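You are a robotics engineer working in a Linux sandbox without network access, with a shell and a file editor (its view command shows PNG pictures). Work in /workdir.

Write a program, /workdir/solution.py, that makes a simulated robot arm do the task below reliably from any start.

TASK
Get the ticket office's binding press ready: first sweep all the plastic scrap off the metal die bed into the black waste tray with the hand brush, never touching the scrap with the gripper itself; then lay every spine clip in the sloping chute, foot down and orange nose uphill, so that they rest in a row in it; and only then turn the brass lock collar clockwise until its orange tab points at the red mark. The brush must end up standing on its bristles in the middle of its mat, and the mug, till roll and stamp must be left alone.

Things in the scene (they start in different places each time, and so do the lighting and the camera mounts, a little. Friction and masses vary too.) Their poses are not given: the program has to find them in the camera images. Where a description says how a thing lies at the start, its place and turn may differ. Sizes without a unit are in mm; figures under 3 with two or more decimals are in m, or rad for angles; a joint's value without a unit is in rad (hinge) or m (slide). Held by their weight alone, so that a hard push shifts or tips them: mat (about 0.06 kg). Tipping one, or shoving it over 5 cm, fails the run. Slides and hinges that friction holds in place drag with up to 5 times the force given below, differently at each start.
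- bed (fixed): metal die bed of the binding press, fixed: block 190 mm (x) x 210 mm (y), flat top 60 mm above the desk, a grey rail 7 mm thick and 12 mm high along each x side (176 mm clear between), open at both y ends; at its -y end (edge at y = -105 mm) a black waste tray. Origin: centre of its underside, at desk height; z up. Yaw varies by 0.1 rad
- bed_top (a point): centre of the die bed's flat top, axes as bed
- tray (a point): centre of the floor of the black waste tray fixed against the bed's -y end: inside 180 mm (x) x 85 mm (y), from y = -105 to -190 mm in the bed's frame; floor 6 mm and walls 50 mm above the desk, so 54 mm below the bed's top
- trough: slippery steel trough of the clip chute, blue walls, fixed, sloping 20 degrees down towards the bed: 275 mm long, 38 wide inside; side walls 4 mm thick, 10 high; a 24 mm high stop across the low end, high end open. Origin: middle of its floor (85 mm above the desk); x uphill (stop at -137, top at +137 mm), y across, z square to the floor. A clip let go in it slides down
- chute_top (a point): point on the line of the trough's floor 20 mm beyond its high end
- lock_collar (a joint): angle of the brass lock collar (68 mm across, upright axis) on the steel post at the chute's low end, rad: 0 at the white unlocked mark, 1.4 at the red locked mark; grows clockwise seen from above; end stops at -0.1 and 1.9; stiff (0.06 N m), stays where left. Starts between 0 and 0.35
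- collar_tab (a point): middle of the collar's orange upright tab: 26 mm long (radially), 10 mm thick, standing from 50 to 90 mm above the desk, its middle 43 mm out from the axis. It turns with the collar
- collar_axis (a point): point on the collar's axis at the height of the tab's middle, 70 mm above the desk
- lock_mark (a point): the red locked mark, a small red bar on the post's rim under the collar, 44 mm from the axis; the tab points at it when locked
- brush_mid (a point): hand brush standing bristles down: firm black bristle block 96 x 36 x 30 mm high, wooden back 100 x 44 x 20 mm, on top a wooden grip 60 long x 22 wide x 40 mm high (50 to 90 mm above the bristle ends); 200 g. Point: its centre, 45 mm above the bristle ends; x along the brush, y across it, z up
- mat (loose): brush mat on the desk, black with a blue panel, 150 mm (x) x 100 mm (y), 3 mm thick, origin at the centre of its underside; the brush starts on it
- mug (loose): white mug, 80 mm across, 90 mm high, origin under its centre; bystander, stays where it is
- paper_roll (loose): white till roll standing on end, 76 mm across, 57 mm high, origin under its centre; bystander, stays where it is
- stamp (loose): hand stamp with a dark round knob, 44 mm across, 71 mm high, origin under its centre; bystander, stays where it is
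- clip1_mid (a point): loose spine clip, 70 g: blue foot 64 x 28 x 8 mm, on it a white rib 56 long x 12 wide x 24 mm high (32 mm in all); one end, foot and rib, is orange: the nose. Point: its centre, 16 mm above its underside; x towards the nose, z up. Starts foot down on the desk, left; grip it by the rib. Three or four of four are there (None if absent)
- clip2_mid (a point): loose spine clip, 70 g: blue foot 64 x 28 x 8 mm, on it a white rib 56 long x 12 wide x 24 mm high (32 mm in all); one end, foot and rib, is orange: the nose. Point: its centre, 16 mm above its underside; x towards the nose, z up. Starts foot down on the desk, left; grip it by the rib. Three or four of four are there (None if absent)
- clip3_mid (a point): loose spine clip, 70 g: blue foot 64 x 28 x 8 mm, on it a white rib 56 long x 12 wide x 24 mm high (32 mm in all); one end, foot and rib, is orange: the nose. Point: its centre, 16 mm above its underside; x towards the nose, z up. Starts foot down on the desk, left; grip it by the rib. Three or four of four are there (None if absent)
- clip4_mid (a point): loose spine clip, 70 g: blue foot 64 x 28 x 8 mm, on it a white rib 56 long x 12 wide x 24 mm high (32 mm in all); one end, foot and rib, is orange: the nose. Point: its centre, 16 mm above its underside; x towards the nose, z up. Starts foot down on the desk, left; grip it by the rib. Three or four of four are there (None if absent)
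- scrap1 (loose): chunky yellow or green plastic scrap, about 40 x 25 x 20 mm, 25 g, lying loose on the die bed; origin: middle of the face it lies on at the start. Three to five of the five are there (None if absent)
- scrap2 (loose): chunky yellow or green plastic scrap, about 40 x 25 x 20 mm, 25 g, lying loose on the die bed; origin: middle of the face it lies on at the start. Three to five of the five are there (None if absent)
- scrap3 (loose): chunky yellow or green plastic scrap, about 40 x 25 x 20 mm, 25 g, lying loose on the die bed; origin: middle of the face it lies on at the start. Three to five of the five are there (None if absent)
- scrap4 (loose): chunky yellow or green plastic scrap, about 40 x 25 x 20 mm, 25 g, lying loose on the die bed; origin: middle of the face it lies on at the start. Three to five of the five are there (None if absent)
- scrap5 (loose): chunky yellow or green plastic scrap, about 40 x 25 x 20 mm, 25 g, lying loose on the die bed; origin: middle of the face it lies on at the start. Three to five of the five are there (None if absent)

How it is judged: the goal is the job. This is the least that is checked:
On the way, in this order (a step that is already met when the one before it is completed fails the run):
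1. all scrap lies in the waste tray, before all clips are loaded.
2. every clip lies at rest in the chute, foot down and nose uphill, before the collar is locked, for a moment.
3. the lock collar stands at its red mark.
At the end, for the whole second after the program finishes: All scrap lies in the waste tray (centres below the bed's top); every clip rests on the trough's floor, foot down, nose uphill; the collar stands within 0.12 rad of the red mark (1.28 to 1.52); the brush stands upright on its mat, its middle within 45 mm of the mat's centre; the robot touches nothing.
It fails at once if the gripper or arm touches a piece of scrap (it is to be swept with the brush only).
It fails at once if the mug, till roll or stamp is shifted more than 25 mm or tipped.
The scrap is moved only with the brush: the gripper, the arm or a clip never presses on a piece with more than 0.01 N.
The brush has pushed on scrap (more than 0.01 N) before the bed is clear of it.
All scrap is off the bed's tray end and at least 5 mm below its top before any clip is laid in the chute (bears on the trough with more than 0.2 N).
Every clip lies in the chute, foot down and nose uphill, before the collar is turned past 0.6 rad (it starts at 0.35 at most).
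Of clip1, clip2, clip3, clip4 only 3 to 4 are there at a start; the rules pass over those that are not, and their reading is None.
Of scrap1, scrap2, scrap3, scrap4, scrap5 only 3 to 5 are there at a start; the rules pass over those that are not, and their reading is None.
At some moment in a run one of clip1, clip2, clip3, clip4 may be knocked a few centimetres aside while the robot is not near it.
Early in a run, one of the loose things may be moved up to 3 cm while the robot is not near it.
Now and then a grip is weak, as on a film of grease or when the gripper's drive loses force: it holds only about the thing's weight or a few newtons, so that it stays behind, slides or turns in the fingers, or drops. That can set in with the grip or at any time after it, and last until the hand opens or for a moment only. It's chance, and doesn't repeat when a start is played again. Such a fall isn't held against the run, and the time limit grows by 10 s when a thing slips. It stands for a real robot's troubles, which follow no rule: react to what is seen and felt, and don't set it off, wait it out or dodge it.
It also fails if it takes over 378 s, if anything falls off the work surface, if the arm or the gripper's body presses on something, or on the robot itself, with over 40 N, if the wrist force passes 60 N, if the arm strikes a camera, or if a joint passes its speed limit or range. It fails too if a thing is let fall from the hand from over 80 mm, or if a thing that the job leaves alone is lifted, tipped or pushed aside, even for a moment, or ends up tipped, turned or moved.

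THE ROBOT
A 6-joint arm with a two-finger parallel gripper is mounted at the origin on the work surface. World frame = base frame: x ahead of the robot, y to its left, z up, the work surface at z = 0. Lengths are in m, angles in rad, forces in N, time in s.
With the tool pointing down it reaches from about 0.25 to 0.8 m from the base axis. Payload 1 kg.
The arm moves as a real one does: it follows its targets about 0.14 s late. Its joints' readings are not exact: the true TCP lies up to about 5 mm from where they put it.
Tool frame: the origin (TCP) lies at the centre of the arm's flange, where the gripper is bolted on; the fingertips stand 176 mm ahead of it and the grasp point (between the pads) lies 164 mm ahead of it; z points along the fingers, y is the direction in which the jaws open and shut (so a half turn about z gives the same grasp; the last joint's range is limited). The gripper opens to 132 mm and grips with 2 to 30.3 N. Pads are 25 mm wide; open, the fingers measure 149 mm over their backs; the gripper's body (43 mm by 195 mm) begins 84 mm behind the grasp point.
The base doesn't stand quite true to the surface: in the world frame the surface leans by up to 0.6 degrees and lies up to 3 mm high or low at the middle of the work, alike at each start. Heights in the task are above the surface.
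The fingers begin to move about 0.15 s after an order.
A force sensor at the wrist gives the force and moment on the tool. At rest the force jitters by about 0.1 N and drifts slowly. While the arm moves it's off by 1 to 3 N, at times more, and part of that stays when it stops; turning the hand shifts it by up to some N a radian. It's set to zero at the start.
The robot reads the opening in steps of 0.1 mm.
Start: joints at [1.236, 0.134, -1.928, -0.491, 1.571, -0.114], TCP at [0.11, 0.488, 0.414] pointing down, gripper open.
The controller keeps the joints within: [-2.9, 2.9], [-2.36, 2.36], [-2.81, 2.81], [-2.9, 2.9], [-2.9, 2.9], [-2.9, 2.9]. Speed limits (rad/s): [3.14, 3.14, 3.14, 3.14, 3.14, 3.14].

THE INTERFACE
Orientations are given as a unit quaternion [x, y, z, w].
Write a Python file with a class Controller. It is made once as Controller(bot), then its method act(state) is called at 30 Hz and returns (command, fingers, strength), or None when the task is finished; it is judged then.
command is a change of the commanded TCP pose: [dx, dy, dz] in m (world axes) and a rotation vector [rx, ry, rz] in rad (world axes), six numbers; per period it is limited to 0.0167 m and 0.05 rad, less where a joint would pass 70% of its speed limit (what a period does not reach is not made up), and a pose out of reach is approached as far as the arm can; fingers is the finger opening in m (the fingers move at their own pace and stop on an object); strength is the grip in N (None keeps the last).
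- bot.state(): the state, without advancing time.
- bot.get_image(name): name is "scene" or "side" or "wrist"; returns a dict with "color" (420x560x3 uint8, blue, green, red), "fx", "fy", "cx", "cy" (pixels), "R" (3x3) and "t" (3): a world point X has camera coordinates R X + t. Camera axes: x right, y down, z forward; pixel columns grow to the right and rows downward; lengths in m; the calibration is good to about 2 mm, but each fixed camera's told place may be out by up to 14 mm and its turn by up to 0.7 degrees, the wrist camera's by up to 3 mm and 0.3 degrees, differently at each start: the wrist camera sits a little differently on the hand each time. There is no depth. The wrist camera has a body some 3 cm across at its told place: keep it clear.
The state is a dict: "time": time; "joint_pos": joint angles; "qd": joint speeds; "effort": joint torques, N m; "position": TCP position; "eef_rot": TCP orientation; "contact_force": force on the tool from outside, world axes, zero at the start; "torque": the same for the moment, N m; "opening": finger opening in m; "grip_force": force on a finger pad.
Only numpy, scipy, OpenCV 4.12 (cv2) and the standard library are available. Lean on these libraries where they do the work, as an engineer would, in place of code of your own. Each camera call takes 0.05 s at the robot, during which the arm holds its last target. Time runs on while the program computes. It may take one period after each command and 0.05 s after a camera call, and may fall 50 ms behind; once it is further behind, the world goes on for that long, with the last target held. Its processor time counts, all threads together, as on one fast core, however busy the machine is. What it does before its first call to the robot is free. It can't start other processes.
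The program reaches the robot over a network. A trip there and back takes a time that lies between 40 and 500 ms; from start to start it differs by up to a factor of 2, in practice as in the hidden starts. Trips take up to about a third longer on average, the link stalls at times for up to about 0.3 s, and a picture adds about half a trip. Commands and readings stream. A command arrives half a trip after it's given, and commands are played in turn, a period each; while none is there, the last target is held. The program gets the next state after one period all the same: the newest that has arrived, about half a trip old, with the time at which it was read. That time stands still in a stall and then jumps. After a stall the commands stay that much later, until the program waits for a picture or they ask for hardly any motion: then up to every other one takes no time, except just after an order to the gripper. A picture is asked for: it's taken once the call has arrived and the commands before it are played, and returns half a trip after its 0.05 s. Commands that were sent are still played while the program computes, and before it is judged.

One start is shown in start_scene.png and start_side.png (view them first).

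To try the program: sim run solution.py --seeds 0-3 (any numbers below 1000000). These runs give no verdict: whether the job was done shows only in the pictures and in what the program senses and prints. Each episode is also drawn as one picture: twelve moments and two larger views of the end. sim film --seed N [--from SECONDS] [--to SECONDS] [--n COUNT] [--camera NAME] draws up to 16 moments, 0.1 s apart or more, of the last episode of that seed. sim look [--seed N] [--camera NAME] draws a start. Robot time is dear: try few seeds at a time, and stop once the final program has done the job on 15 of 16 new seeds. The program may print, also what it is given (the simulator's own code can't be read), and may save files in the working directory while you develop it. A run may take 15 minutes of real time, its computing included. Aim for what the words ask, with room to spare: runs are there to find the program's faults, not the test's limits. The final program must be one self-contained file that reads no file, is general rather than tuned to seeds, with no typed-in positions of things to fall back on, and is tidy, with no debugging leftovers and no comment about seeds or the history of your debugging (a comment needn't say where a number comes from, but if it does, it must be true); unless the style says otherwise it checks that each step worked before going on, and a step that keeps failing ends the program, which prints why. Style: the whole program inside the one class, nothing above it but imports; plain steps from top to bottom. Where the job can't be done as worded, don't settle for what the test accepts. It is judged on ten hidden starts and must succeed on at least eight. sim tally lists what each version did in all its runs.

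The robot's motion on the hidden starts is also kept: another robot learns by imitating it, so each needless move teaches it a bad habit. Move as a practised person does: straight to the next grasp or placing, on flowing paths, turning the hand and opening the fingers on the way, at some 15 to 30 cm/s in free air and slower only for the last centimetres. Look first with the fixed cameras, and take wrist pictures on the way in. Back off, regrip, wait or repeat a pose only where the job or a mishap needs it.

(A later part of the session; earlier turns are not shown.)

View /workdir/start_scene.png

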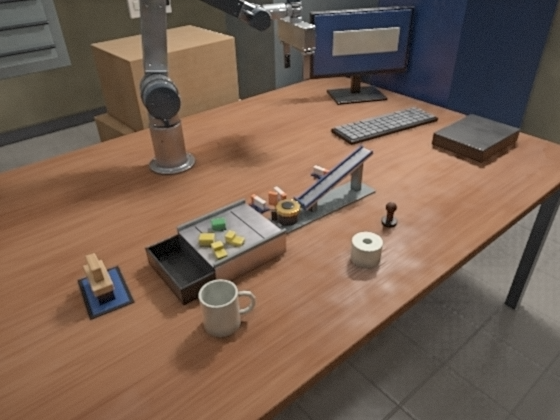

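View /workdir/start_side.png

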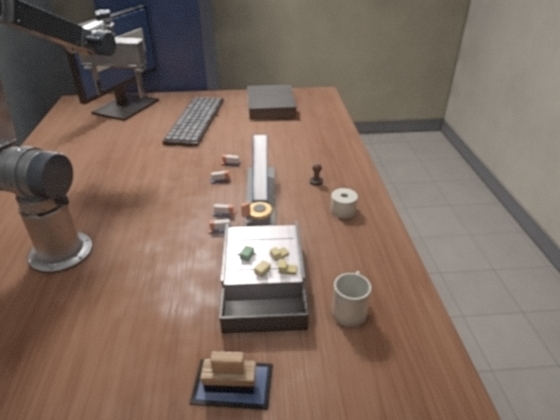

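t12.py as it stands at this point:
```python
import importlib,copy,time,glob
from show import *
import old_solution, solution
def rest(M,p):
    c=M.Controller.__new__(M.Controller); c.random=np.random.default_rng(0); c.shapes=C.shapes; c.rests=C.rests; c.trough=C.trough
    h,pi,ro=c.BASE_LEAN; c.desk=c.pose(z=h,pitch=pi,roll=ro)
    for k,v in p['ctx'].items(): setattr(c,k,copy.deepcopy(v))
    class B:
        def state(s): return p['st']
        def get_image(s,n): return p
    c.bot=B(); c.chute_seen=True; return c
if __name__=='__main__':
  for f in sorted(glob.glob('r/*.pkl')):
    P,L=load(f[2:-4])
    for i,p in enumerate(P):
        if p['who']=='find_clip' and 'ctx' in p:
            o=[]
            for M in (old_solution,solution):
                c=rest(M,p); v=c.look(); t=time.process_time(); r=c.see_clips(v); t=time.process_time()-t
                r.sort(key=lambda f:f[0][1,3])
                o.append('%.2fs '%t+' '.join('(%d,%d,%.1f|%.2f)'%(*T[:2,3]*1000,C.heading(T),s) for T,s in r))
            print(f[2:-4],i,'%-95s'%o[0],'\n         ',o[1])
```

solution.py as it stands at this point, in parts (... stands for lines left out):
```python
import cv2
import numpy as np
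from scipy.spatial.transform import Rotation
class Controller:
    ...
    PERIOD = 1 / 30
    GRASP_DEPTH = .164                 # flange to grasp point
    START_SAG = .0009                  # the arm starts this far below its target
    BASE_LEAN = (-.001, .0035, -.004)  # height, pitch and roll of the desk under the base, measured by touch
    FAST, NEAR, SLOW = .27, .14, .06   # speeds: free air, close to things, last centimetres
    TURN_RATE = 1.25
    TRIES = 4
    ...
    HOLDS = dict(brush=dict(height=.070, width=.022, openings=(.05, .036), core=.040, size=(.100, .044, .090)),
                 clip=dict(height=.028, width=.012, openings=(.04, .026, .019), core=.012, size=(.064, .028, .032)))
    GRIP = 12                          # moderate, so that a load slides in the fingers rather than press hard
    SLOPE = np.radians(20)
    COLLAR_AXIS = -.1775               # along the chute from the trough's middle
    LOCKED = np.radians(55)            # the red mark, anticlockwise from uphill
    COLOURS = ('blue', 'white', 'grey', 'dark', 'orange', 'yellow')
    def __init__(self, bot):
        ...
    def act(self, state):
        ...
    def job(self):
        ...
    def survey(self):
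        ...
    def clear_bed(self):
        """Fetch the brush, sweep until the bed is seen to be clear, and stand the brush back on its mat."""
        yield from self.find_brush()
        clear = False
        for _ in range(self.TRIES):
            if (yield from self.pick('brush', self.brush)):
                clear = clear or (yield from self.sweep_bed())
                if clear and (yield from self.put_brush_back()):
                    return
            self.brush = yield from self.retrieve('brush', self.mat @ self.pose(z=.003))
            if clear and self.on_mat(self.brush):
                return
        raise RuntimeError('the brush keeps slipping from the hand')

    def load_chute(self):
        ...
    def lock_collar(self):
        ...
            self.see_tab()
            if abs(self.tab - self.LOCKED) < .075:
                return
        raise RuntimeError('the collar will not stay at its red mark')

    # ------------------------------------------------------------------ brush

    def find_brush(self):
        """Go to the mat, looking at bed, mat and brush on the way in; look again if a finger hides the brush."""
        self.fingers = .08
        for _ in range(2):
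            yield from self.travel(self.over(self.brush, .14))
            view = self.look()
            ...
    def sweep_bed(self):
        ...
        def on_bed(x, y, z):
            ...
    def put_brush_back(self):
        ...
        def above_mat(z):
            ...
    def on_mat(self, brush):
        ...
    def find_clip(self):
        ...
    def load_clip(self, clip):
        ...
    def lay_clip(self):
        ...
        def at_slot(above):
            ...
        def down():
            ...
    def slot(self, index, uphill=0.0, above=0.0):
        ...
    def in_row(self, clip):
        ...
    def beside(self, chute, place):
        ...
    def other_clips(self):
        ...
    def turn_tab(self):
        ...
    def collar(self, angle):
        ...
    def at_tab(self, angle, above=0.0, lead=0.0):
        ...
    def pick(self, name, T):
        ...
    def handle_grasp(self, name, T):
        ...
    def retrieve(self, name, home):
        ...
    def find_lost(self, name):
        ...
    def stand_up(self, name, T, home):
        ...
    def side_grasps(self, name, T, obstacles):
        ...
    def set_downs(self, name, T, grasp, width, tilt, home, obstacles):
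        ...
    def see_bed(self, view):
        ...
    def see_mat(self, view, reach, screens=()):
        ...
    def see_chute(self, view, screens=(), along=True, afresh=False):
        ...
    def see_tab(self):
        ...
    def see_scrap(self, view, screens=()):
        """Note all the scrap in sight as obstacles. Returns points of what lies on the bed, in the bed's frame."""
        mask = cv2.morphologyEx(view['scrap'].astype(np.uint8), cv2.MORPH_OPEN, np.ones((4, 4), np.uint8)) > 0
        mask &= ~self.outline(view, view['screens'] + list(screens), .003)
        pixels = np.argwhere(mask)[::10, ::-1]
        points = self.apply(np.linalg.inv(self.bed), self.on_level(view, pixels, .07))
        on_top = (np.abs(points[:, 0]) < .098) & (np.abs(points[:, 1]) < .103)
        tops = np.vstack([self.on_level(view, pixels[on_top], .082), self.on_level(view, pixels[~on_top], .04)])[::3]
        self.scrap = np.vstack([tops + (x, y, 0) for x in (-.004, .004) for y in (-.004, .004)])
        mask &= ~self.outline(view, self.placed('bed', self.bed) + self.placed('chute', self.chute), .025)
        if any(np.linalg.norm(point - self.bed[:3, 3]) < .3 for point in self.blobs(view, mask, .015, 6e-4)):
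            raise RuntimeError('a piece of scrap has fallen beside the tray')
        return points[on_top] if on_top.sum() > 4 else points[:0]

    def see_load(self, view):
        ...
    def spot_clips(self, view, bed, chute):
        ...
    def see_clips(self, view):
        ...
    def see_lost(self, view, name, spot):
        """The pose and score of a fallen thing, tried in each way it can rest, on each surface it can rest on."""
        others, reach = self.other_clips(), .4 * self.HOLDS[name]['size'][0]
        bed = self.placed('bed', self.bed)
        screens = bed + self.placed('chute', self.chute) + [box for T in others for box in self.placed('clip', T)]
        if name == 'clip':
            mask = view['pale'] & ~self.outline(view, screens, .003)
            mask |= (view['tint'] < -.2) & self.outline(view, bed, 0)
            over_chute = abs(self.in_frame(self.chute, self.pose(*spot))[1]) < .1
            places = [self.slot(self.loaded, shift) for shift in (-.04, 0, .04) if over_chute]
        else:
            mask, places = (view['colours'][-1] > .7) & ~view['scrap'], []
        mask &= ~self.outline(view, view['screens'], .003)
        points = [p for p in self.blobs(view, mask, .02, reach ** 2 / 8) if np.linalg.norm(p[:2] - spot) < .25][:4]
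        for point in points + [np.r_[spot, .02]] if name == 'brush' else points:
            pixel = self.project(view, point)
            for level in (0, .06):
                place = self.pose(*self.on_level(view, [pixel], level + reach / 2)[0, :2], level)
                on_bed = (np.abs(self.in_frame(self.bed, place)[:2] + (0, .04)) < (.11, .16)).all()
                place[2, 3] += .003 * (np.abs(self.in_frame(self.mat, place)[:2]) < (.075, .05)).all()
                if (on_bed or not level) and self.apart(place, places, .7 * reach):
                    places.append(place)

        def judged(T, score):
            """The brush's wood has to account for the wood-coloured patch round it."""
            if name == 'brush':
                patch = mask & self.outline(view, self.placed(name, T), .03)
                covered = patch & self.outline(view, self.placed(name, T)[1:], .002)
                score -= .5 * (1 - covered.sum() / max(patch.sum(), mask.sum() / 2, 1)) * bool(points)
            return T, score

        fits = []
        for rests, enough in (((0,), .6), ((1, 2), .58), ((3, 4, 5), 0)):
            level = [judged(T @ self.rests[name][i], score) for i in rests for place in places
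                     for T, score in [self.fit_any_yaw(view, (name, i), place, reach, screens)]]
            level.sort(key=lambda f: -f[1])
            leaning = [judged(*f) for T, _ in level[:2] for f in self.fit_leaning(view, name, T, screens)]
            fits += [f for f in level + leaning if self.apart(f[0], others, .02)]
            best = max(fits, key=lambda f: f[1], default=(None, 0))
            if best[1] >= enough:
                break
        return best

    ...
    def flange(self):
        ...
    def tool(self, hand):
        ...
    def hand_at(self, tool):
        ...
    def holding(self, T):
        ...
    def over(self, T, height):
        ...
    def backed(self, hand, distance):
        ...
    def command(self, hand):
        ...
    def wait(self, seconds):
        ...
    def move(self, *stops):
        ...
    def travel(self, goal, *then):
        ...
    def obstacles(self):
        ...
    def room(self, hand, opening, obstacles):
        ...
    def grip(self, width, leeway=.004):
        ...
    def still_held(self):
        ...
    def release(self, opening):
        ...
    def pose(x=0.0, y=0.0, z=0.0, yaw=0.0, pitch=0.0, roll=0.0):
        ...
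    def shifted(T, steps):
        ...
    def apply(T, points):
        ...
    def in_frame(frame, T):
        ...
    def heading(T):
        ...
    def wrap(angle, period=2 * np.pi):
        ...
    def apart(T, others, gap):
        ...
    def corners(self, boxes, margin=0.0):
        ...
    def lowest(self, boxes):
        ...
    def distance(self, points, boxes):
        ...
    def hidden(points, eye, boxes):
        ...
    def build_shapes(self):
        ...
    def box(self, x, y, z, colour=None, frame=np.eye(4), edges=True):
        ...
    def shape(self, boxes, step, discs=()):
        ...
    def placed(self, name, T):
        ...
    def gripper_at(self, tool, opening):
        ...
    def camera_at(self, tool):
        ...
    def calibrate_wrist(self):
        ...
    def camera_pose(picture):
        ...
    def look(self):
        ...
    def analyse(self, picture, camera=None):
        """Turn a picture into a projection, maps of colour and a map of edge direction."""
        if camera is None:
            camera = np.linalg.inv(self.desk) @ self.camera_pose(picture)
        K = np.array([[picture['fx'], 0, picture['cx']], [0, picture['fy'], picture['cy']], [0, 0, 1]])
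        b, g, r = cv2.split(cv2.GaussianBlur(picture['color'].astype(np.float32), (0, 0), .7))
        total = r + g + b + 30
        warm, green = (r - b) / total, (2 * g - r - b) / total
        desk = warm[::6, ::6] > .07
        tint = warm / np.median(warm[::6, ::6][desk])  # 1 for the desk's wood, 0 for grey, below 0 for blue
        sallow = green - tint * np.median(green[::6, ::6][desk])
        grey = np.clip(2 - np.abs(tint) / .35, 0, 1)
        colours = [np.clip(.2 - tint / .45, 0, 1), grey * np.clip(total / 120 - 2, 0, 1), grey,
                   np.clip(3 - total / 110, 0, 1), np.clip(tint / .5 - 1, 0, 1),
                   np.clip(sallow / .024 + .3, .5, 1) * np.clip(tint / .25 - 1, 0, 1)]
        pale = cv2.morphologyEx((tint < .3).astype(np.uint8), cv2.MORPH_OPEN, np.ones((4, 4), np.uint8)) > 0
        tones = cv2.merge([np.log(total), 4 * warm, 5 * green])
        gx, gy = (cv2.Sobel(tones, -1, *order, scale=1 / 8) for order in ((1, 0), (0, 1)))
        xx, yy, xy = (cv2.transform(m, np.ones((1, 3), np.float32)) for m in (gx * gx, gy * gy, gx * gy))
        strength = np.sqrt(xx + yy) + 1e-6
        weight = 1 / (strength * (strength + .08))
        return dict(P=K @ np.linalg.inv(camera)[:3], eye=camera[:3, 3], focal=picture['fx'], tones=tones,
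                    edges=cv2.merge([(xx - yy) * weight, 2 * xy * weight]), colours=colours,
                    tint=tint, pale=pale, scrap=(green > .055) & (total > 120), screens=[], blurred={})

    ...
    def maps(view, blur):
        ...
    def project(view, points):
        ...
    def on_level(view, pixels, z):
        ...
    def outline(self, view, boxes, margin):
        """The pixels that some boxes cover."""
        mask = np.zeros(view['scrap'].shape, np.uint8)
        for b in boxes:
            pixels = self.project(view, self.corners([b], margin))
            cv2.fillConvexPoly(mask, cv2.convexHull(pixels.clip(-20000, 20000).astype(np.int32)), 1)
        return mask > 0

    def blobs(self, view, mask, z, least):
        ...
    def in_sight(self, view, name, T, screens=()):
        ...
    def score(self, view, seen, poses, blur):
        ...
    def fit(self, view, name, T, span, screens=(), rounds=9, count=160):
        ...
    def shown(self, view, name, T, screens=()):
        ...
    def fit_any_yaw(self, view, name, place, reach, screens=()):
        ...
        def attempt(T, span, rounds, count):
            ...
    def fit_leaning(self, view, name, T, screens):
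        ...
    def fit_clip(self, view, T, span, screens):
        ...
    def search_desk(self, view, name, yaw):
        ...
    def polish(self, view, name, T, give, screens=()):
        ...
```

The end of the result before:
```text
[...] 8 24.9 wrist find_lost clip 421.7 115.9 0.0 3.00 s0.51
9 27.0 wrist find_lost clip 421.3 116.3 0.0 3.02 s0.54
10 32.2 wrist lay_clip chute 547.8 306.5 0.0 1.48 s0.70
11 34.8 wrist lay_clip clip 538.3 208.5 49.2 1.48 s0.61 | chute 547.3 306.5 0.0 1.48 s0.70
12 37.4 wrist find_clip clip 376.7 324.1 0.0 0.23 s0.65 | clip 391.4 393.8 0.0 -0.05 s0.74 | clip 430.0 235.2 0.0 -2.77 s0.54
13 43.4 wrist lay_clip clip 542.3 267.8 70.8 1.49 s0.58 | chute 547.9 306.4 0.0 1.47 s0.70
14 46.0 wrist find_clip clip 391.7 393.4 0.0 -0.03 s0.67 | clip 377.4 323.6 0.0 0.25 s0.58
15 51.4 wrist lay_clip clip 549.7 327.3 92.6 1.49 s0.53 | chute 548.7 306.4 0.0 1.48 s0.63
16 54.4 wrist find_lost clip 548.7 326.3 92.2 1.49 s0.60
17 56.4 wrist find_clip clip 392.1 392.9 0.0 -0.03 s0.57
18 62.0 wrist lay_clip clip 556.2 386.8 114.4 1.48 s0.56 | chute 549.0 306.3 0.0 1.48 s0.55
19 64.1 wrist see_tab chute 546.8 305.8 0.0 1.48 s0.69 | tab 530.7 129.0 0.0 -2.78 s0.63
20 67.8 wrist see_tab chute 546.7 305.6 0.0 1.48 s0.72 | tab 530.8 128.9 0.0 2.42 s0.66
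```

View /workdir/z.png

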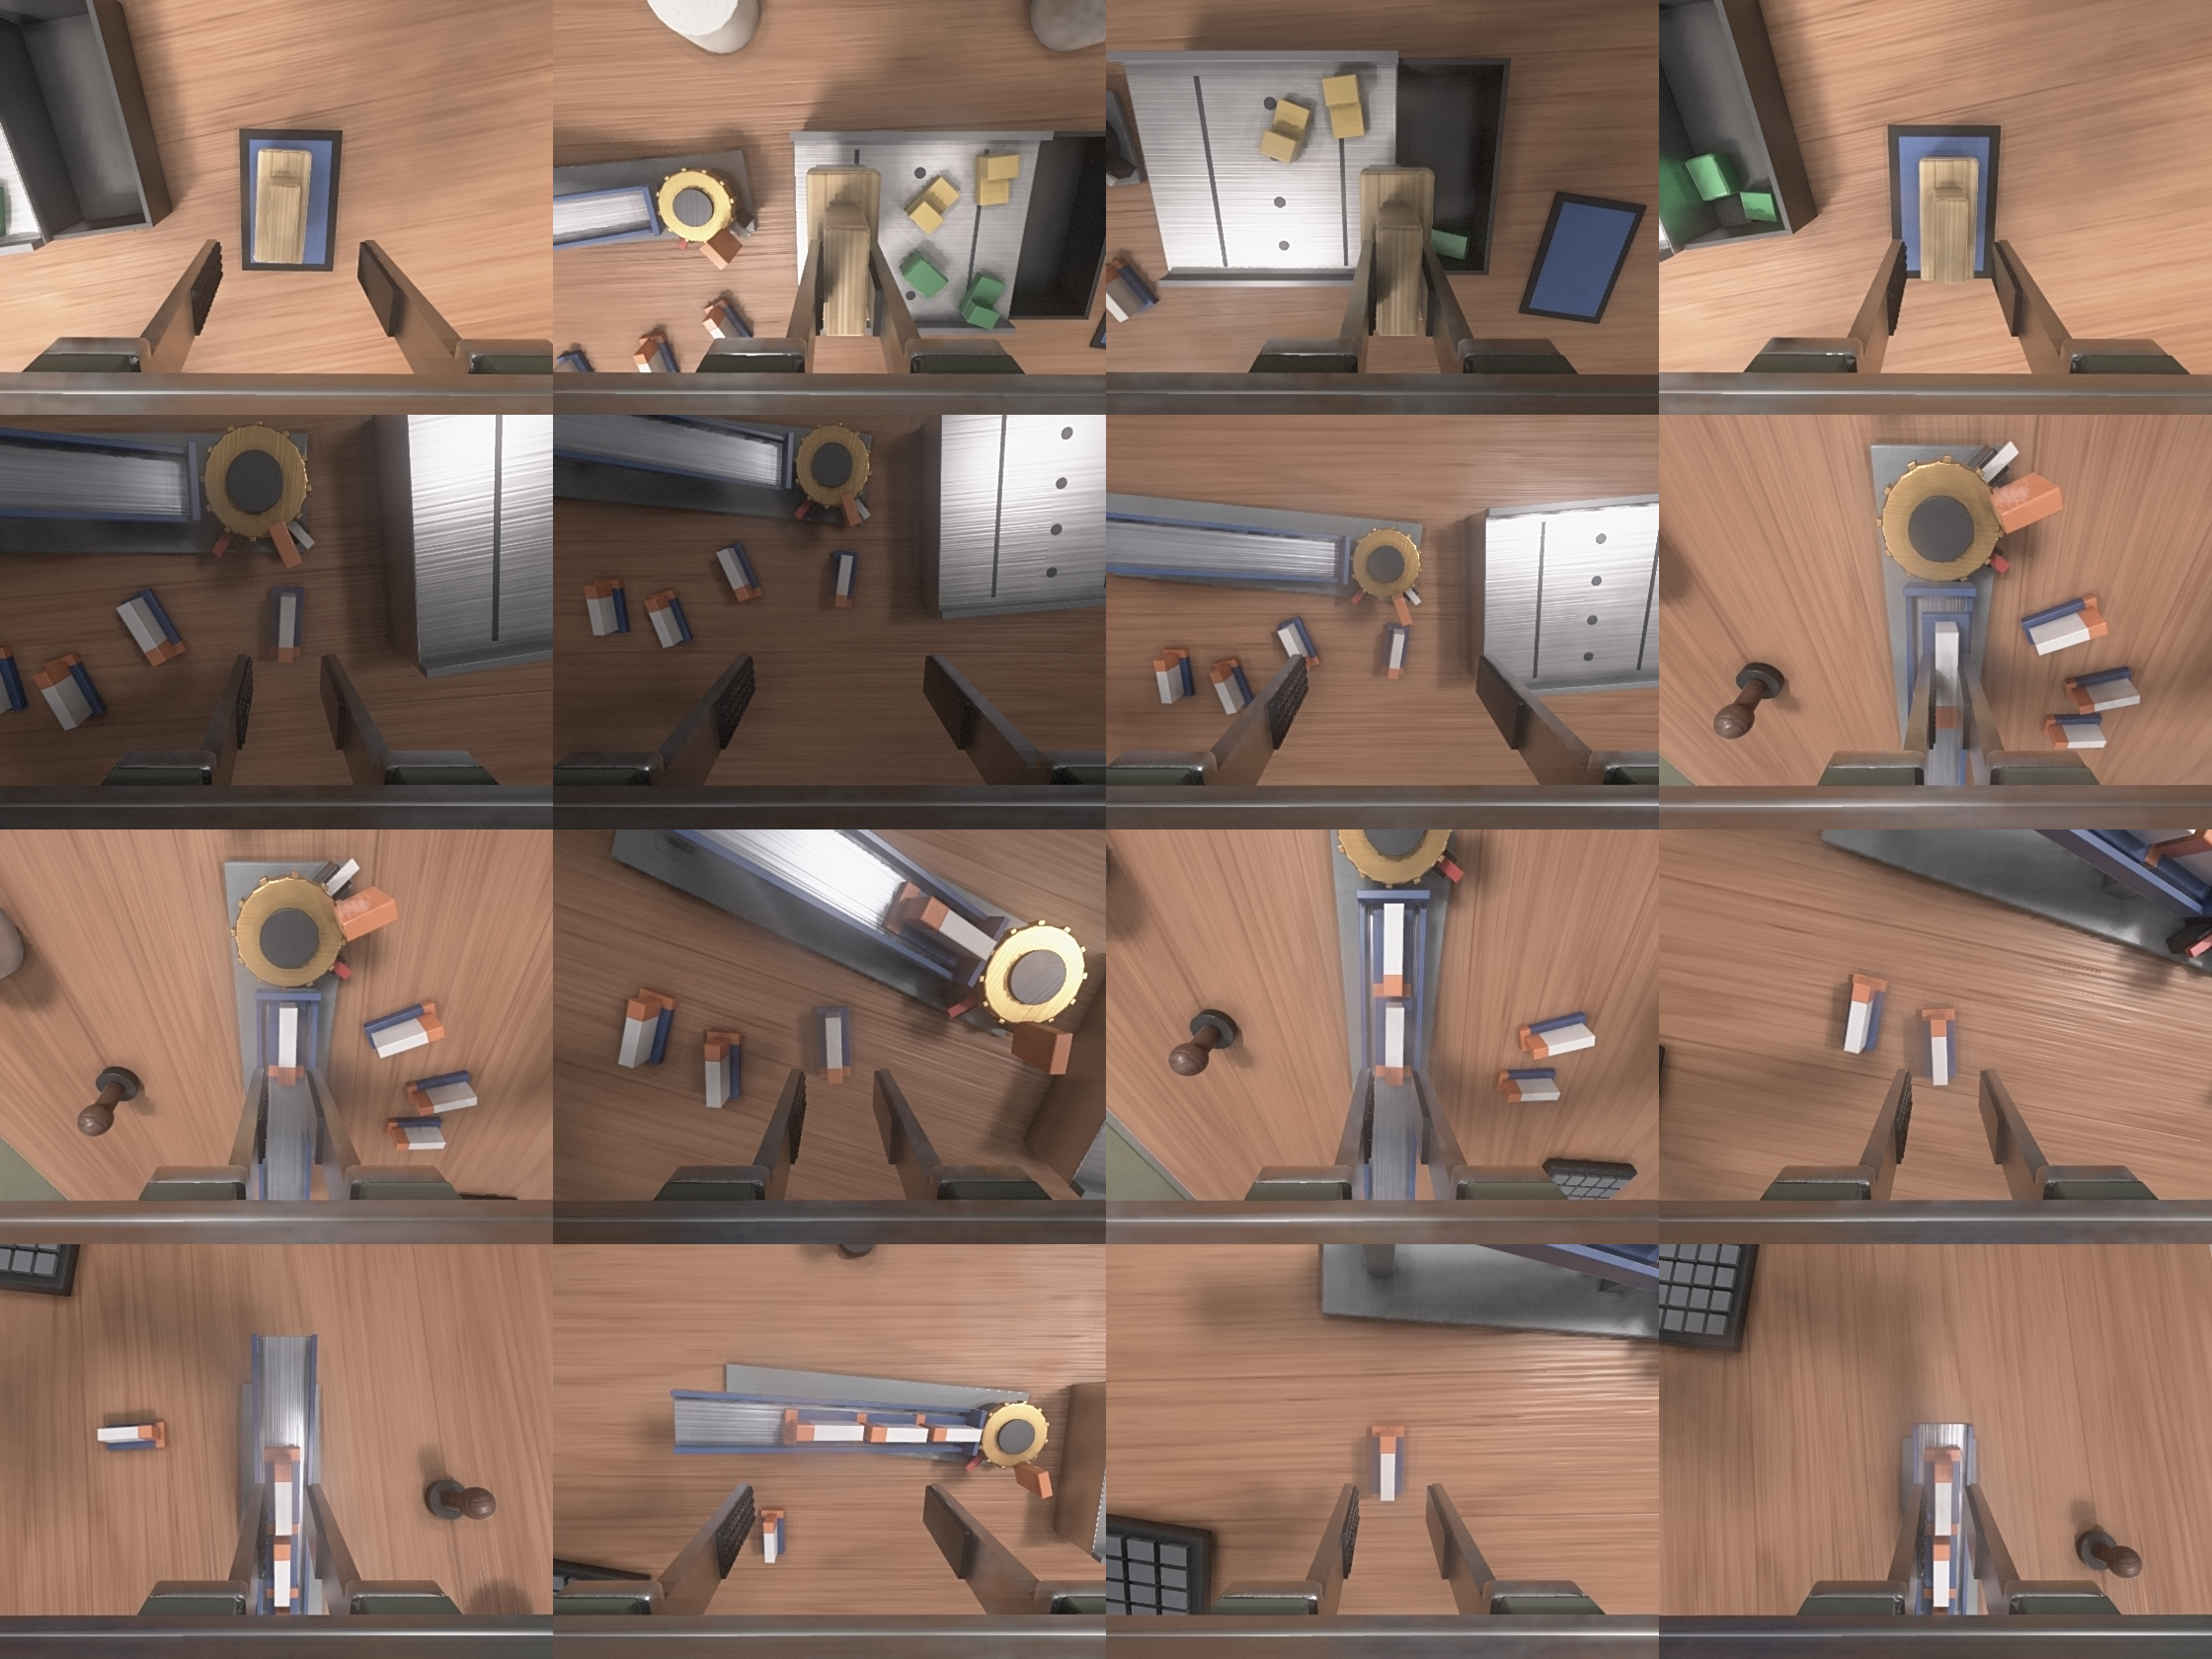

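```bash
cd /workdir && cat > t17.py <<'E'
from t12 import *
out=[]
for f in sorted(glob.glob('r/*.pkl')):
    P,L=load(f[2:-4]); ps=[p for p in P if p['who']=='sweep_bed' and any(x[1]=='bed' for x in p['fits'])]
    for p in ps[:2]:
        c=rest(solution,p); v=c.look(); bed=[x for x in p['fits'] if x[1]=='bed'][0][2]
        b,g,r=cv2.split(cv2.GaussianBlur(p['color'].astype(np.float32),(0,0),.7)); tot=r+g+b+30; warm,green=(r-b)/tot,(2*g-r-b)/tot
        d=warm[::6,::6]>.07; dw,dg,dt=[np.median(m[::6,::6][d]) for m in(warm,green,tot)]; sal=green-warm/dw*dg
        top=c.outline(v,[c.box((-86,86),(-103,103),(60,60),frame=bed)],0)&~c.outline(v,v['screens'],.004)
        chroma=np.hypot(warm,green); y=top&(warm>.1)&(green>0.0); gr=top&(warm<.04)&(green>.06)
        desk=~c.outline(v,v['screens']+c.placed('bed',bed)+c.placed('chute',c.chute),.03)&(warm>.07)
        o=lambda m:cv2.morphologyEx(m,cv2.MORPH_OPEN,np.ones((5,5),np.uint8))
        q=lambda m,k,pc:np.round(np.percentile(m[k],pc),3).tolist() if k.sum()>100 else None
        print(f[2:-4],'desk %.3f %.3f %3d'%(dw,dg,dt),'| top max sal %.3f tint %.2f'%(o(sal)[top].max(),o(warm/dw)[top].max()),'| yel green',q(green,y,[10,50]),'sal',q(sal,y,[10,50]),'| grn',q(sal,gr,[10,50]),'| desk sal',q(o(sal),desk,[99,100]))
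        out.append(cv2.resize(np.hstack([p['color'],cv2.cvtColor(((sal+.02)*2500).clip(0,255).astype(np.uint8),8)]),None,fx=.35,fy=.35))
cv2.imwrite('z.png',grid(out,6))
E
OMP_NUM_THREADS=1 python3 t17.py
```

View /workdir/z.png

```text
1.1488 desk 0.130 -0.032 393 | top max sal 0.213 tint 1.35 | yel green [0.036, 0.053] sal [0.066, 0.094] | grn [0.071, 0.13] | desk sal [0.0, 0.005]
1.1488 desk 0.135 -0.032 373 | top max sal -0.001 tint 0.59 | yel green None sal None | grn None | desk sal [0.002, 0.002]
1.1617 desk 0.138 -0.044 312 | top max sal 0.124 tint 0.72 | yel green None sal None | grn [0.074, 0.098] | desk sal [0.003, 0.006]
1.1617 desk 0.138 -0.045 448 | top max sal -0.004 tint 0.62 | yel green None sal None | grn None | desk sal [0.002, 0.003]
1.1637 desk 0.138 -0.034 374 | top max sal 0.297 tint 1.29 | yel green [0.059, 0.079] sal [0.087, 0.114] | grn [0.126, 0.225] | desk sal [0.004, 0.005]
1.1637 desk 0.140 -0.035 394 | top max sal -0.006 tint 0.42 | yel green None sal None | grn None | desk sal [0.003, 0.003]
1.1688 desk 0.130 -0.030 422 | top max sal 0.121 tint 1.34 | yel green [0.05, 0.066] sal [0.076, 0.099] | grn None | desk sal [0.004, 0.005]
1.1688 desk 0.136 -0.031 222 | top max sal 0.000 tint 0.21 | yel green None sal None | grn None | desk sal [0.004, 0.005]
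1.1744 desk 0.147 -0.033 441 | top max sal 0.214 tint 1.26 | yel green [0.047, 0.066] sal [0.073, 0.102] | grn [0.09, 0.191] | desk sal [0.003, 0.005]
1.1744 desk 0.152 -0.034 305 | top max sal 0.002 tint 0.39 | yel green None sal None | grn None | desk sal [0.002, 0.002]
1.1751 desk 0.123 -0.028 383 | top max sal 0.147 tint 1.25 | yel green [0.077, 0.099] sal [0.103, 0.131] | grn None | desk sal [0.004, 0.007]
1.1751 desk 0.125 -0.029 262 | top max sal 0.000 tint 0.55 | yel green None sal None | grn None | desk sal [0.002, 0.003]
1.1761 desk 0.132 -0.046 442 | top max sal 0.207 tint 1.11 | yel green [0.075, 0.092] sal [0.114, 0.14] | grn [0.077, 0.155] | desk sal [0.003, 0.006]
1.1761 desk 0.134 -0.047 288 | top max sal 0.005 tint 0.34 | yel green None sal None | grn None | desk sal [0.004, 0.005]
1.1768 desk 0.129 -0.036 419 | top max sal 0.215 tint 1.12 | yel green [0.072, 0.097] sal [0.104, 0.134] | grn [0.091, 0.17] | desk sal [0.003, 0.004]
1.1768 desk 0.129 -0.036 414 | top max sal 0.213 tint 0.36 | yel green None sal None | grn [0.085, 0.153] | desk sal [0.003, 0.004]
1.1785 desk 0.149 -0.042 384 | top max sal 0.235 tint 1.05 | yel green [0.065, 0.093] sal [0.098, 0.134] | grn [0.09, 0.18] | desk sal [0.004, 0.009]
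1.1785 desk 0.144 -0.039 244 | top max sal 0.000 tint 0.46 | yel green None sal None | grn None | desk sal [0.003, 0.004]
1.1787 desk 0.141 -0.038 414 | top max sal 0.163 tint 1.31 | yel green [0.078, 0.093] sal [0.108, 0.127] | grn None | desk sal [0.003, 0.004]
1.1787 desk 0.140 -0.038 407 | top max sal 0.029 tint 0.29 | yel green None sal None | grn None | desk sal [0.003, 0.005]
1.1789 desk 0.147 -0.043 382 | top max sal 0.214 tint 1.08 | yel green [0.059, 0.09] sal [0.093, 0.121] | grn [0.092, 0.174] | desk sal [0.003, 0.008]
1.1789 desk 0.151 -0.044 390 | top max sal 0.001 tint 0.38 | yel green None sal None | grn None | desk sal [0.002, 0.002]
1.1802 desk 0.130 -0.031 404 | top max sal 0.230 tint 1.24 | yel green [0.025, 0.039] sal [0.053, 0.072] | grn [0.098, 0.174] | desk sal [0.004, 0.004]
1.1802 desk 0.133 -0.031 237 | top max sal 0.077 tint 1.11 | yel green [0.027, 0.037] sal [0.054, 0.07] | grn None | desk sal [0.002, 0.005]
1.1814 desk 0.128 -0.032 389 | top max sal 0.236 tint 1.60 | yel green [0.048, 0.062] sal [0.079, 0.101] | grn [0.076, 0.175] | desk sal [0.002, 0.003]
1.1814 desk 0.128 -0.030 224 | top max sal 0.005 tint 0.41 | yel green None sal None | grn None | desk sal [0.004, 0.009]
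1.1849 desk 0.148 -0.032 398 | top max sal 0.207 tint 1.12 | yel green [0.053, 0.086] sal [0.078, 0.117] | grn [0.101, 0.18] | desk sal [0.003, 0.01]
1.1849 desk 0.151 -0.034 419 | top max sal 0.000 tint 0.61 | yel green None sal None | grn None | desk sal [0.002, 0.002]
1.1907 desk 0.142 -0.038 428 | top max sal 0.228 tint 1.29 | yel green [0.087, 0.108] sal [0.117, 0.142] | grn [0.097, 0.193] | desk sal [0.003, 0.006]
1.1907 desk 0.143 -0.038 290 | top max sal 0.000 tint 0.64 | yel green None sal None | grn None | desk sal [0.001, 0.002]
1.1918 desk 0.137 -0.031 423 | top max sal 0.257 tint 1.28 | yel green [0.06, 0.084] sal [0.086, 0.119] | grn [0.076, 0.165] | desk sal [0.003, 0.005]
1.1918 desk 0.138 -0.033 411 | top max sal 0.003 tint 0.44 | yel green None sal None | grn None | desk sal [0.002, 0.003]
1.1924 desk 0.126 -0.034 435 | top max sal 0.174 tint 1.38 | yel green [0.052, 0.064] sal [0.085, 0.104] | grn [0.079, 0.146] | desk sal [0.003, 0.004]
1.1924 desk 0.131 -0.036 216 | top max sal 0.003 tint 0.44 | yel green None sal None | grn None | desk sal [0.002, 0.002]
1.1959 desk 0.138 -0.042 405 | top max sal 0.178 tint 1.09 | yel green [0.048, 0.07] sal [0.083, 0.109] | grn [0.082, 0.164] | desk sal [0.003, 0.005]
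1.1959 desk 0.131 -0.041 451 | top max sal -0.005 tint 0.58 | yel green None sal None | grn None | desk sal [0.003, 0.003]
1.1985 desk 0.128 -0.034 363 | top max sal 0.262 tint 1.30 | yel green [0.064, 0.086] sal [0.094, 0.125] | grn [0.084, 0.216] | desk sal [0.004, 0.011]
1.1985 desk 0.131 -0.033 346 | top max sal 0.000 tint 0.65 | yel green None sal None | grn None | desk sal [0.003, 0.004]
1.2130 desk 0.130 -0.033 338 | top max sal 0.217 tint 1.27 | yel green [0.074, 0.085] sal [0.103, 0.119] | grn [0.079, 0.171] | desk sal [0.003, 0.006]
1.2130 desk 0.129 -0.033 391 | top max sal 0.008 tint 0.46 | yel green None sal None | grn None | desk sal [0.001, 0.002]
1.2145 desk 0.136 -0.029 431 | top max sal 0.256 tint 1.25 | yel green [0.067, 0.088] sal [0.091, 0.121] | grn [0.074, 0.177] | desk sal [0.002, 0.004]
1.2145 desk 0.142 -0.029 415 | top max sal 0.008 tint 0.43 | yel green None sal None | grn None | desk sal [0.003, 0.004]
1.2266 desk 0.137 -0.033 423 | top max sal 0.188 tint 1.17 | yel green [0.025, 0.04] sal [0.053, 0.075] | grn [0.087, 0.168] | desk sal [0.004, 0.007]
1.2266 desk 0.136 -0.034 292 | top max sal 0.086 tint 1.21 | yel green [0.023, 0.038] sal [0.052, 0.073] | grn None | desk sal [0.003, 0.004]
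1.2286 desk 0.149 -0.035 286 | top max sal 0.189 tint 1.02 | yel green [0.084, 0.105] sal [0.111, 0.136] | grn [0.096, 0.172] | desk sal [0.005, 0.01]
1.2286 desk 0.145 -0.034 431 | top max sal 0.007 tint 0.74 | yel green None sal None | grn None | desk sal [0.004, 0.005]
1.2314 desk 0.134 -0.040 338 | top max sal 0.173 tint 1.15 | yel green [0.034, 0.072] sal [0.07, 0.11] | grn [0.082, 0.141] | desk sal [0.002, 0.004]
1.2314 desk 0.136 -0.039 398 | top max sal -0.001 tint 0.74 | yel green None sal None | grn None | desk sal [0.004, 0.004]
```

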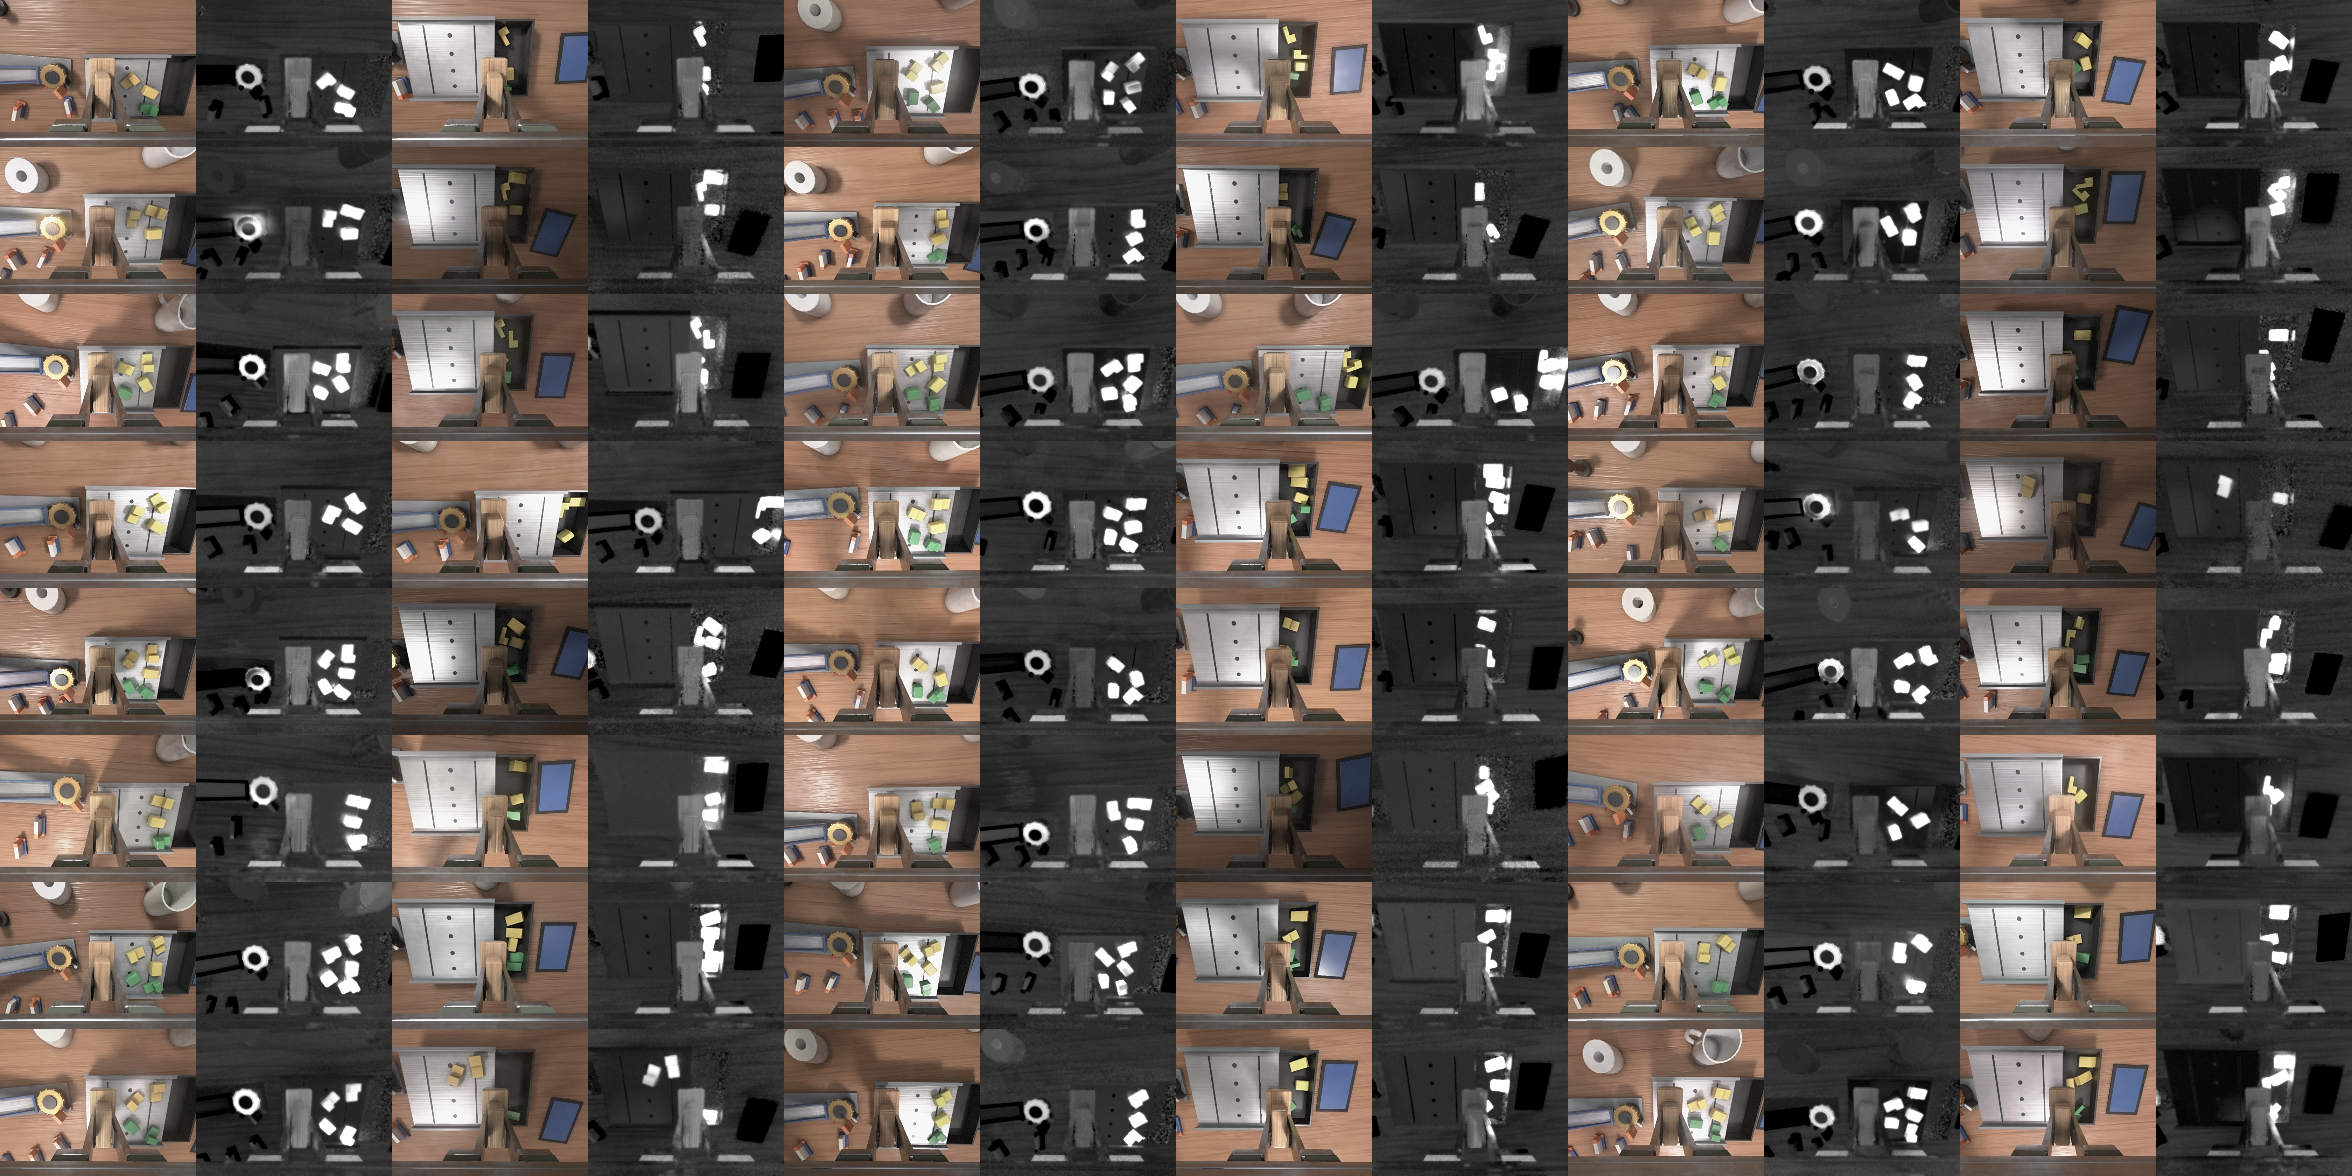

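```bash
cd /workdir && cp solution.py old_solution.py && python3 - <<'E'
s=open('solution.py').read()
s=s.replace("""        sallow = green - tint * np.median(green[::6, ::6][desk])
""","""        sallow = green - tint * np.median(green[::6, ::6][desk])  # 0 for the desk and for grey, over .05 for scrap
        light = total / np.median(total[::6, ::6][desk])
""")
s=s.replace("grey * np.clip(total / 120 - 2, 0, 1), grey,","grey * np.clip(light / .3 - 2, 0, 1), grey,")
s=s.replace("np.clip(3 - total / 110, 0, 1)","np.clip(3 - light / .275, 0, 1)")
s=s.replace("scrap=(green > .055) & (total > 120), screens","sallow=sallow * (total > 100), screens")
s=s.replace("cv2.morphologyEx(view['scrap'].astype(np.uint8), cv2.MORPH_OPEN","cv2.morphologyEx((view['sallow'] > .04).astype(np.uint8), cv2.MORPH_OPEN")
s=s.replace("""        mask &= ~self.outline(view, self.placed('bed', self.bed) + self.placed('chute', self.chute), .025)
""","""        mask &= view['sallow'] > .06
        mask &= ~self.outline(view, self.placed('bed', self.bed) + self.placed('chute', self.chute), .025)
""")
s=s.replace("(view['colours'][-1] > .7) & ~view['scrap'], []","(view['colours'][-1] > .7) & (view['sallow'] < .055), []")
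s=s.replace("np.zeros(view['scrap'].shape, np.uint8)","np.zeros(view['tint'].shape, np.uint8)")
open('solution.py','w').write(s)
E
grep -n "'scrap'" solution.py; awk 'length>120' solution.py
cat > t18.py <<'E'
from t12 import *
import collections
D=collections.defaultdict(list)
for f in sorted(glob.glob('r/*.pkl')):
    P,L=load(f[2:-4]); tag=f[2:-4]
    for i,p in enumerate(P):
        if 'ctx' not in p or p['name']!='wrist' or p['who']=='survey': continue
        cs=[rest(M,p) for M in (old_solution,solution)]; vs=[c.look() for c in cs]; c,v=cs[1],vs[1]
        fs=p['fits']
        for n in set(x[1] for x in fs):
            if n not in C.shapes: continue
            x=max([x for x in fs if x[1]==n],key=lambda x:x[3])
            if n=='clip' and p['who']=='find_clip': x=min([x for x in fs if x[1]==n and x[3]>.45] or [x],key=lambda x:np.linalg.norm(x[2][:2,3]-p['ctx']['hand'][:2]))
            if n=='brush' and p['who']=='sweep_bed': continue
            scr=c.placed('chute',c.chute) if n=='clip' else ()
            D[p['who'],n].append([k.score(w,k.in_sight(w,n,x[2],scr),x[2][None],0)[0] for k,w in zip(cs,vs)]+[float(tag)])
            if n=='clip' and p['who'] in('find_clip','lay_clip'):
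                T,s=c.fit(v,n,x[2]@c.pose(yaw=np.pi),(.01,.006,0,0,0,.15),scr,6,80); D[p['who'],'flip gap'].append([s,D[p['who'],n][-1][1]-s,float(tag)])
            if n=='clip' and p['who']=='lay_clip' and c.loaded<3:
                S=c.slot(c.loaded+1,.01)
                if c.shown(v,'clip',S,scr)>.7: T,s=c.fit_clip(v,S,(.015,.006,0,0,0,.15),scr); D['empty slot',n].append([s,s,float(tag)])
            if n=='brush' and p['who']=='find_brush':
                m=c.outline(v,c.placed('brush',x[2])[1:],-.003); D['wood sallow',n].append([*np.percentile(v['sallow'][m],[50,97])*10,float(tag)])
        if p['who']=='sweep_bed' and any(x[1]=='bed' for x in fs):
            c.bed=[x for x in fs if x[1]=='bed'][0][2]; ch=[x for x in fs if x[1]=='chute' and x[3]>.5]
            if ch: c.chute=ch[0][2]
            try: n=len(c.see_scrap(v))
            except RuntimeError as e: n=str(e)
            D['scrap',tag].append(n)
        if 'lost' in p and p['lost'][0]=='clip' and fs and fs[-1][2][2,2]<.5:
            T,s=c.fit_any_yaw(v,'clip',c.pose(*fs[-1][2][:2,3]),.025); D['upright on lying','clip'].append([s,s,float(tag)])
for k,a in D.items():
    if k[0]=='scrap': print(k[1],a,end='; '); continue
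print()
for k,a in D.items():
    if k[0]=='scrap': continue
    a=np.array(a); print(k,len(a),'old',np.percentile(a[:,0],[0,5,50,100]).round(2).tolist(),'new',np.percentile(a[:,1],[0,5,50,100]).round(2).tolist(),a[a[:,1].argmin(),2])
E
OMP_NUM_THREADS=1 python3 t18.py
```

```text
1.1488 [369, 0]; 1.1617 [513, 0]; 1.1637 [535, 0]; 1.1688 [547, 0]; 1.1744 [390, 0]; 1.1751 [575, 0]; 1.1761 [617, 0]; 1.1768 [761, 171, 0]; 1.1785 [429, 0]; 1.1787 [591, 45, 0]; 1.1789 [732, 0]; 1.1802 [379, 190]; 1.1814 [604, 0]; 1.1849 [443, 0]; 1.1907 [626, 0]; 1.1918 [521, 0]; 1.1924 [617, 0]; 1.1959 [465, 0]; 1.1985 [851, 0]; 1.2130 [554, 0]; 1.2145 [556, 0]; 1.2266 [531, 408]; 1.2286 [406, 0]; 1.2314 [596, 0]; 
('take_brush', 'brush') 4 old [0.5, 0.5, 0.55, 0.63] new [0.49, 0.5, 0.57, 0.65] 1.1785
('take_brush', 'mat') 4 old [0.6, 0.6, 0.61, 0.64] new [0.61, 0.61, 0.62, 0.64] 1.1488
('sweep_bed', 'chute') 25 old [0.0, 0.53, 0.74, 0.78] new [0.0, 0.53, 0.74, 0.78] 1.1688
('sweep_bed', 'bed') 50 old [0.64, 0.65, 0.71, 0.77] new [0.63, 0.64, 0.7, 0.76] 1.2314
('put_brush_back', 'brush') 28 old [0.0, 0.0, 0.59, 0.71] new [0.0, 0.0, 0.6, 0.71] 1.1488
('put_brush_back', 'mat') 24 old [0.38, 0.47, 0.56, 0.78] new [0.45, 0.51, 0.59, 0.84] 1.1959
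('take_clip', 'clip') 15 old [0.65, 0.68, 0.73, 0.76] new [0.65, 0.66, 0.73, 0.75] 1.1761
('lay_clip', 'chute') 104 old [0.55, 0.65, 0.72, 0.8] new [0.55, 0.65, 0.72, 0.8] 1.1959
('lay_clip', 'clip') 78 old [0.53, 0.6, 0.73, 0.8] new [0.53, 0.6, 0.73, 0.8] 1.1959
('lay_clip', 'flip gap') 78 old [0.43, 0.48, 0.57, 0.66] new [0.01, 0.06, 0.17, 0.28] 1.1688
('empty slot', 'clip') 67 old [0.29, 0.3, 0.36, 0.44] new [0.29, 0.3, 0.36, 0.44] 1.1814
('see_tab', 'chute') 47 old [0.67, 0.69, 0.71, 0.76] new [0.67, 0.69, 0.71, 0.76] 1.1959
('see_tab', 'tab') 47 old [0.61, 0.63, 0.68, 0.76] new [0.61, 0.63, 0.68, 0.76] 1.1688
('find_brush', 'brush') 21 old [0.44, 0.47, 0.59, 0.65] new [0.44, 0.47, 0.59, 0.67] 1.19
('wood sallow', 'brush') 21 old [0.09, 0.15, 0.28, 0.44] new [0.17, 0.32, 0.38, 0.49] 1.1802
('find_brush', 'mat') 21 old [0.4, 0.45, 0.56, 0.63] new [0.49, 0.52, 0.61, 0.67] 1.1959
('find_brush', 'bed') 7 old [0.52, 0.52, 0.59, 0.7] new [0.56, 0.58, 0.68, 0.73] 1.1688
('sweep_bed', 'mat') 20 old [0.69, 0.79, 0.83, 0.87] new [0.74, 0.81, 0.83, 0.87] 1.1617
('find_clip', 'clip') 66 old [0.47, 0.55, 0.68, 0.75] new [0.47, 0.56, 0.68, 0.75] 1.1849
('find_clip', 'flip gap') 66 old [0.36, 0.38, 0.5, 0.56] new [-0.09, 0.14, 0.19, 0.25] 1.1849
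('find_clip', 'chute') 1 old [0.75, 0.75, 0.75, 0.75] new [0.75, 0.75, 0.75, 0.75] 1.1688
('find_lost', 'brush') 6 old [0.64, 0.64, 0.66, 0.7] new [0.66, 0.66, 0.69, 0.71] 1.19
('find_lost', 'clip') 21 old [0.51, 0.54, 0.66, 0.74] new [0.55, 0.57, 0.66, 0.74] 1.1959
('upright on lying', 'clip') 4 old [0.49, 0.49, 0.5, 0.5] new [0.49, 0.49, 0.5, 0.5] 1.1768
```

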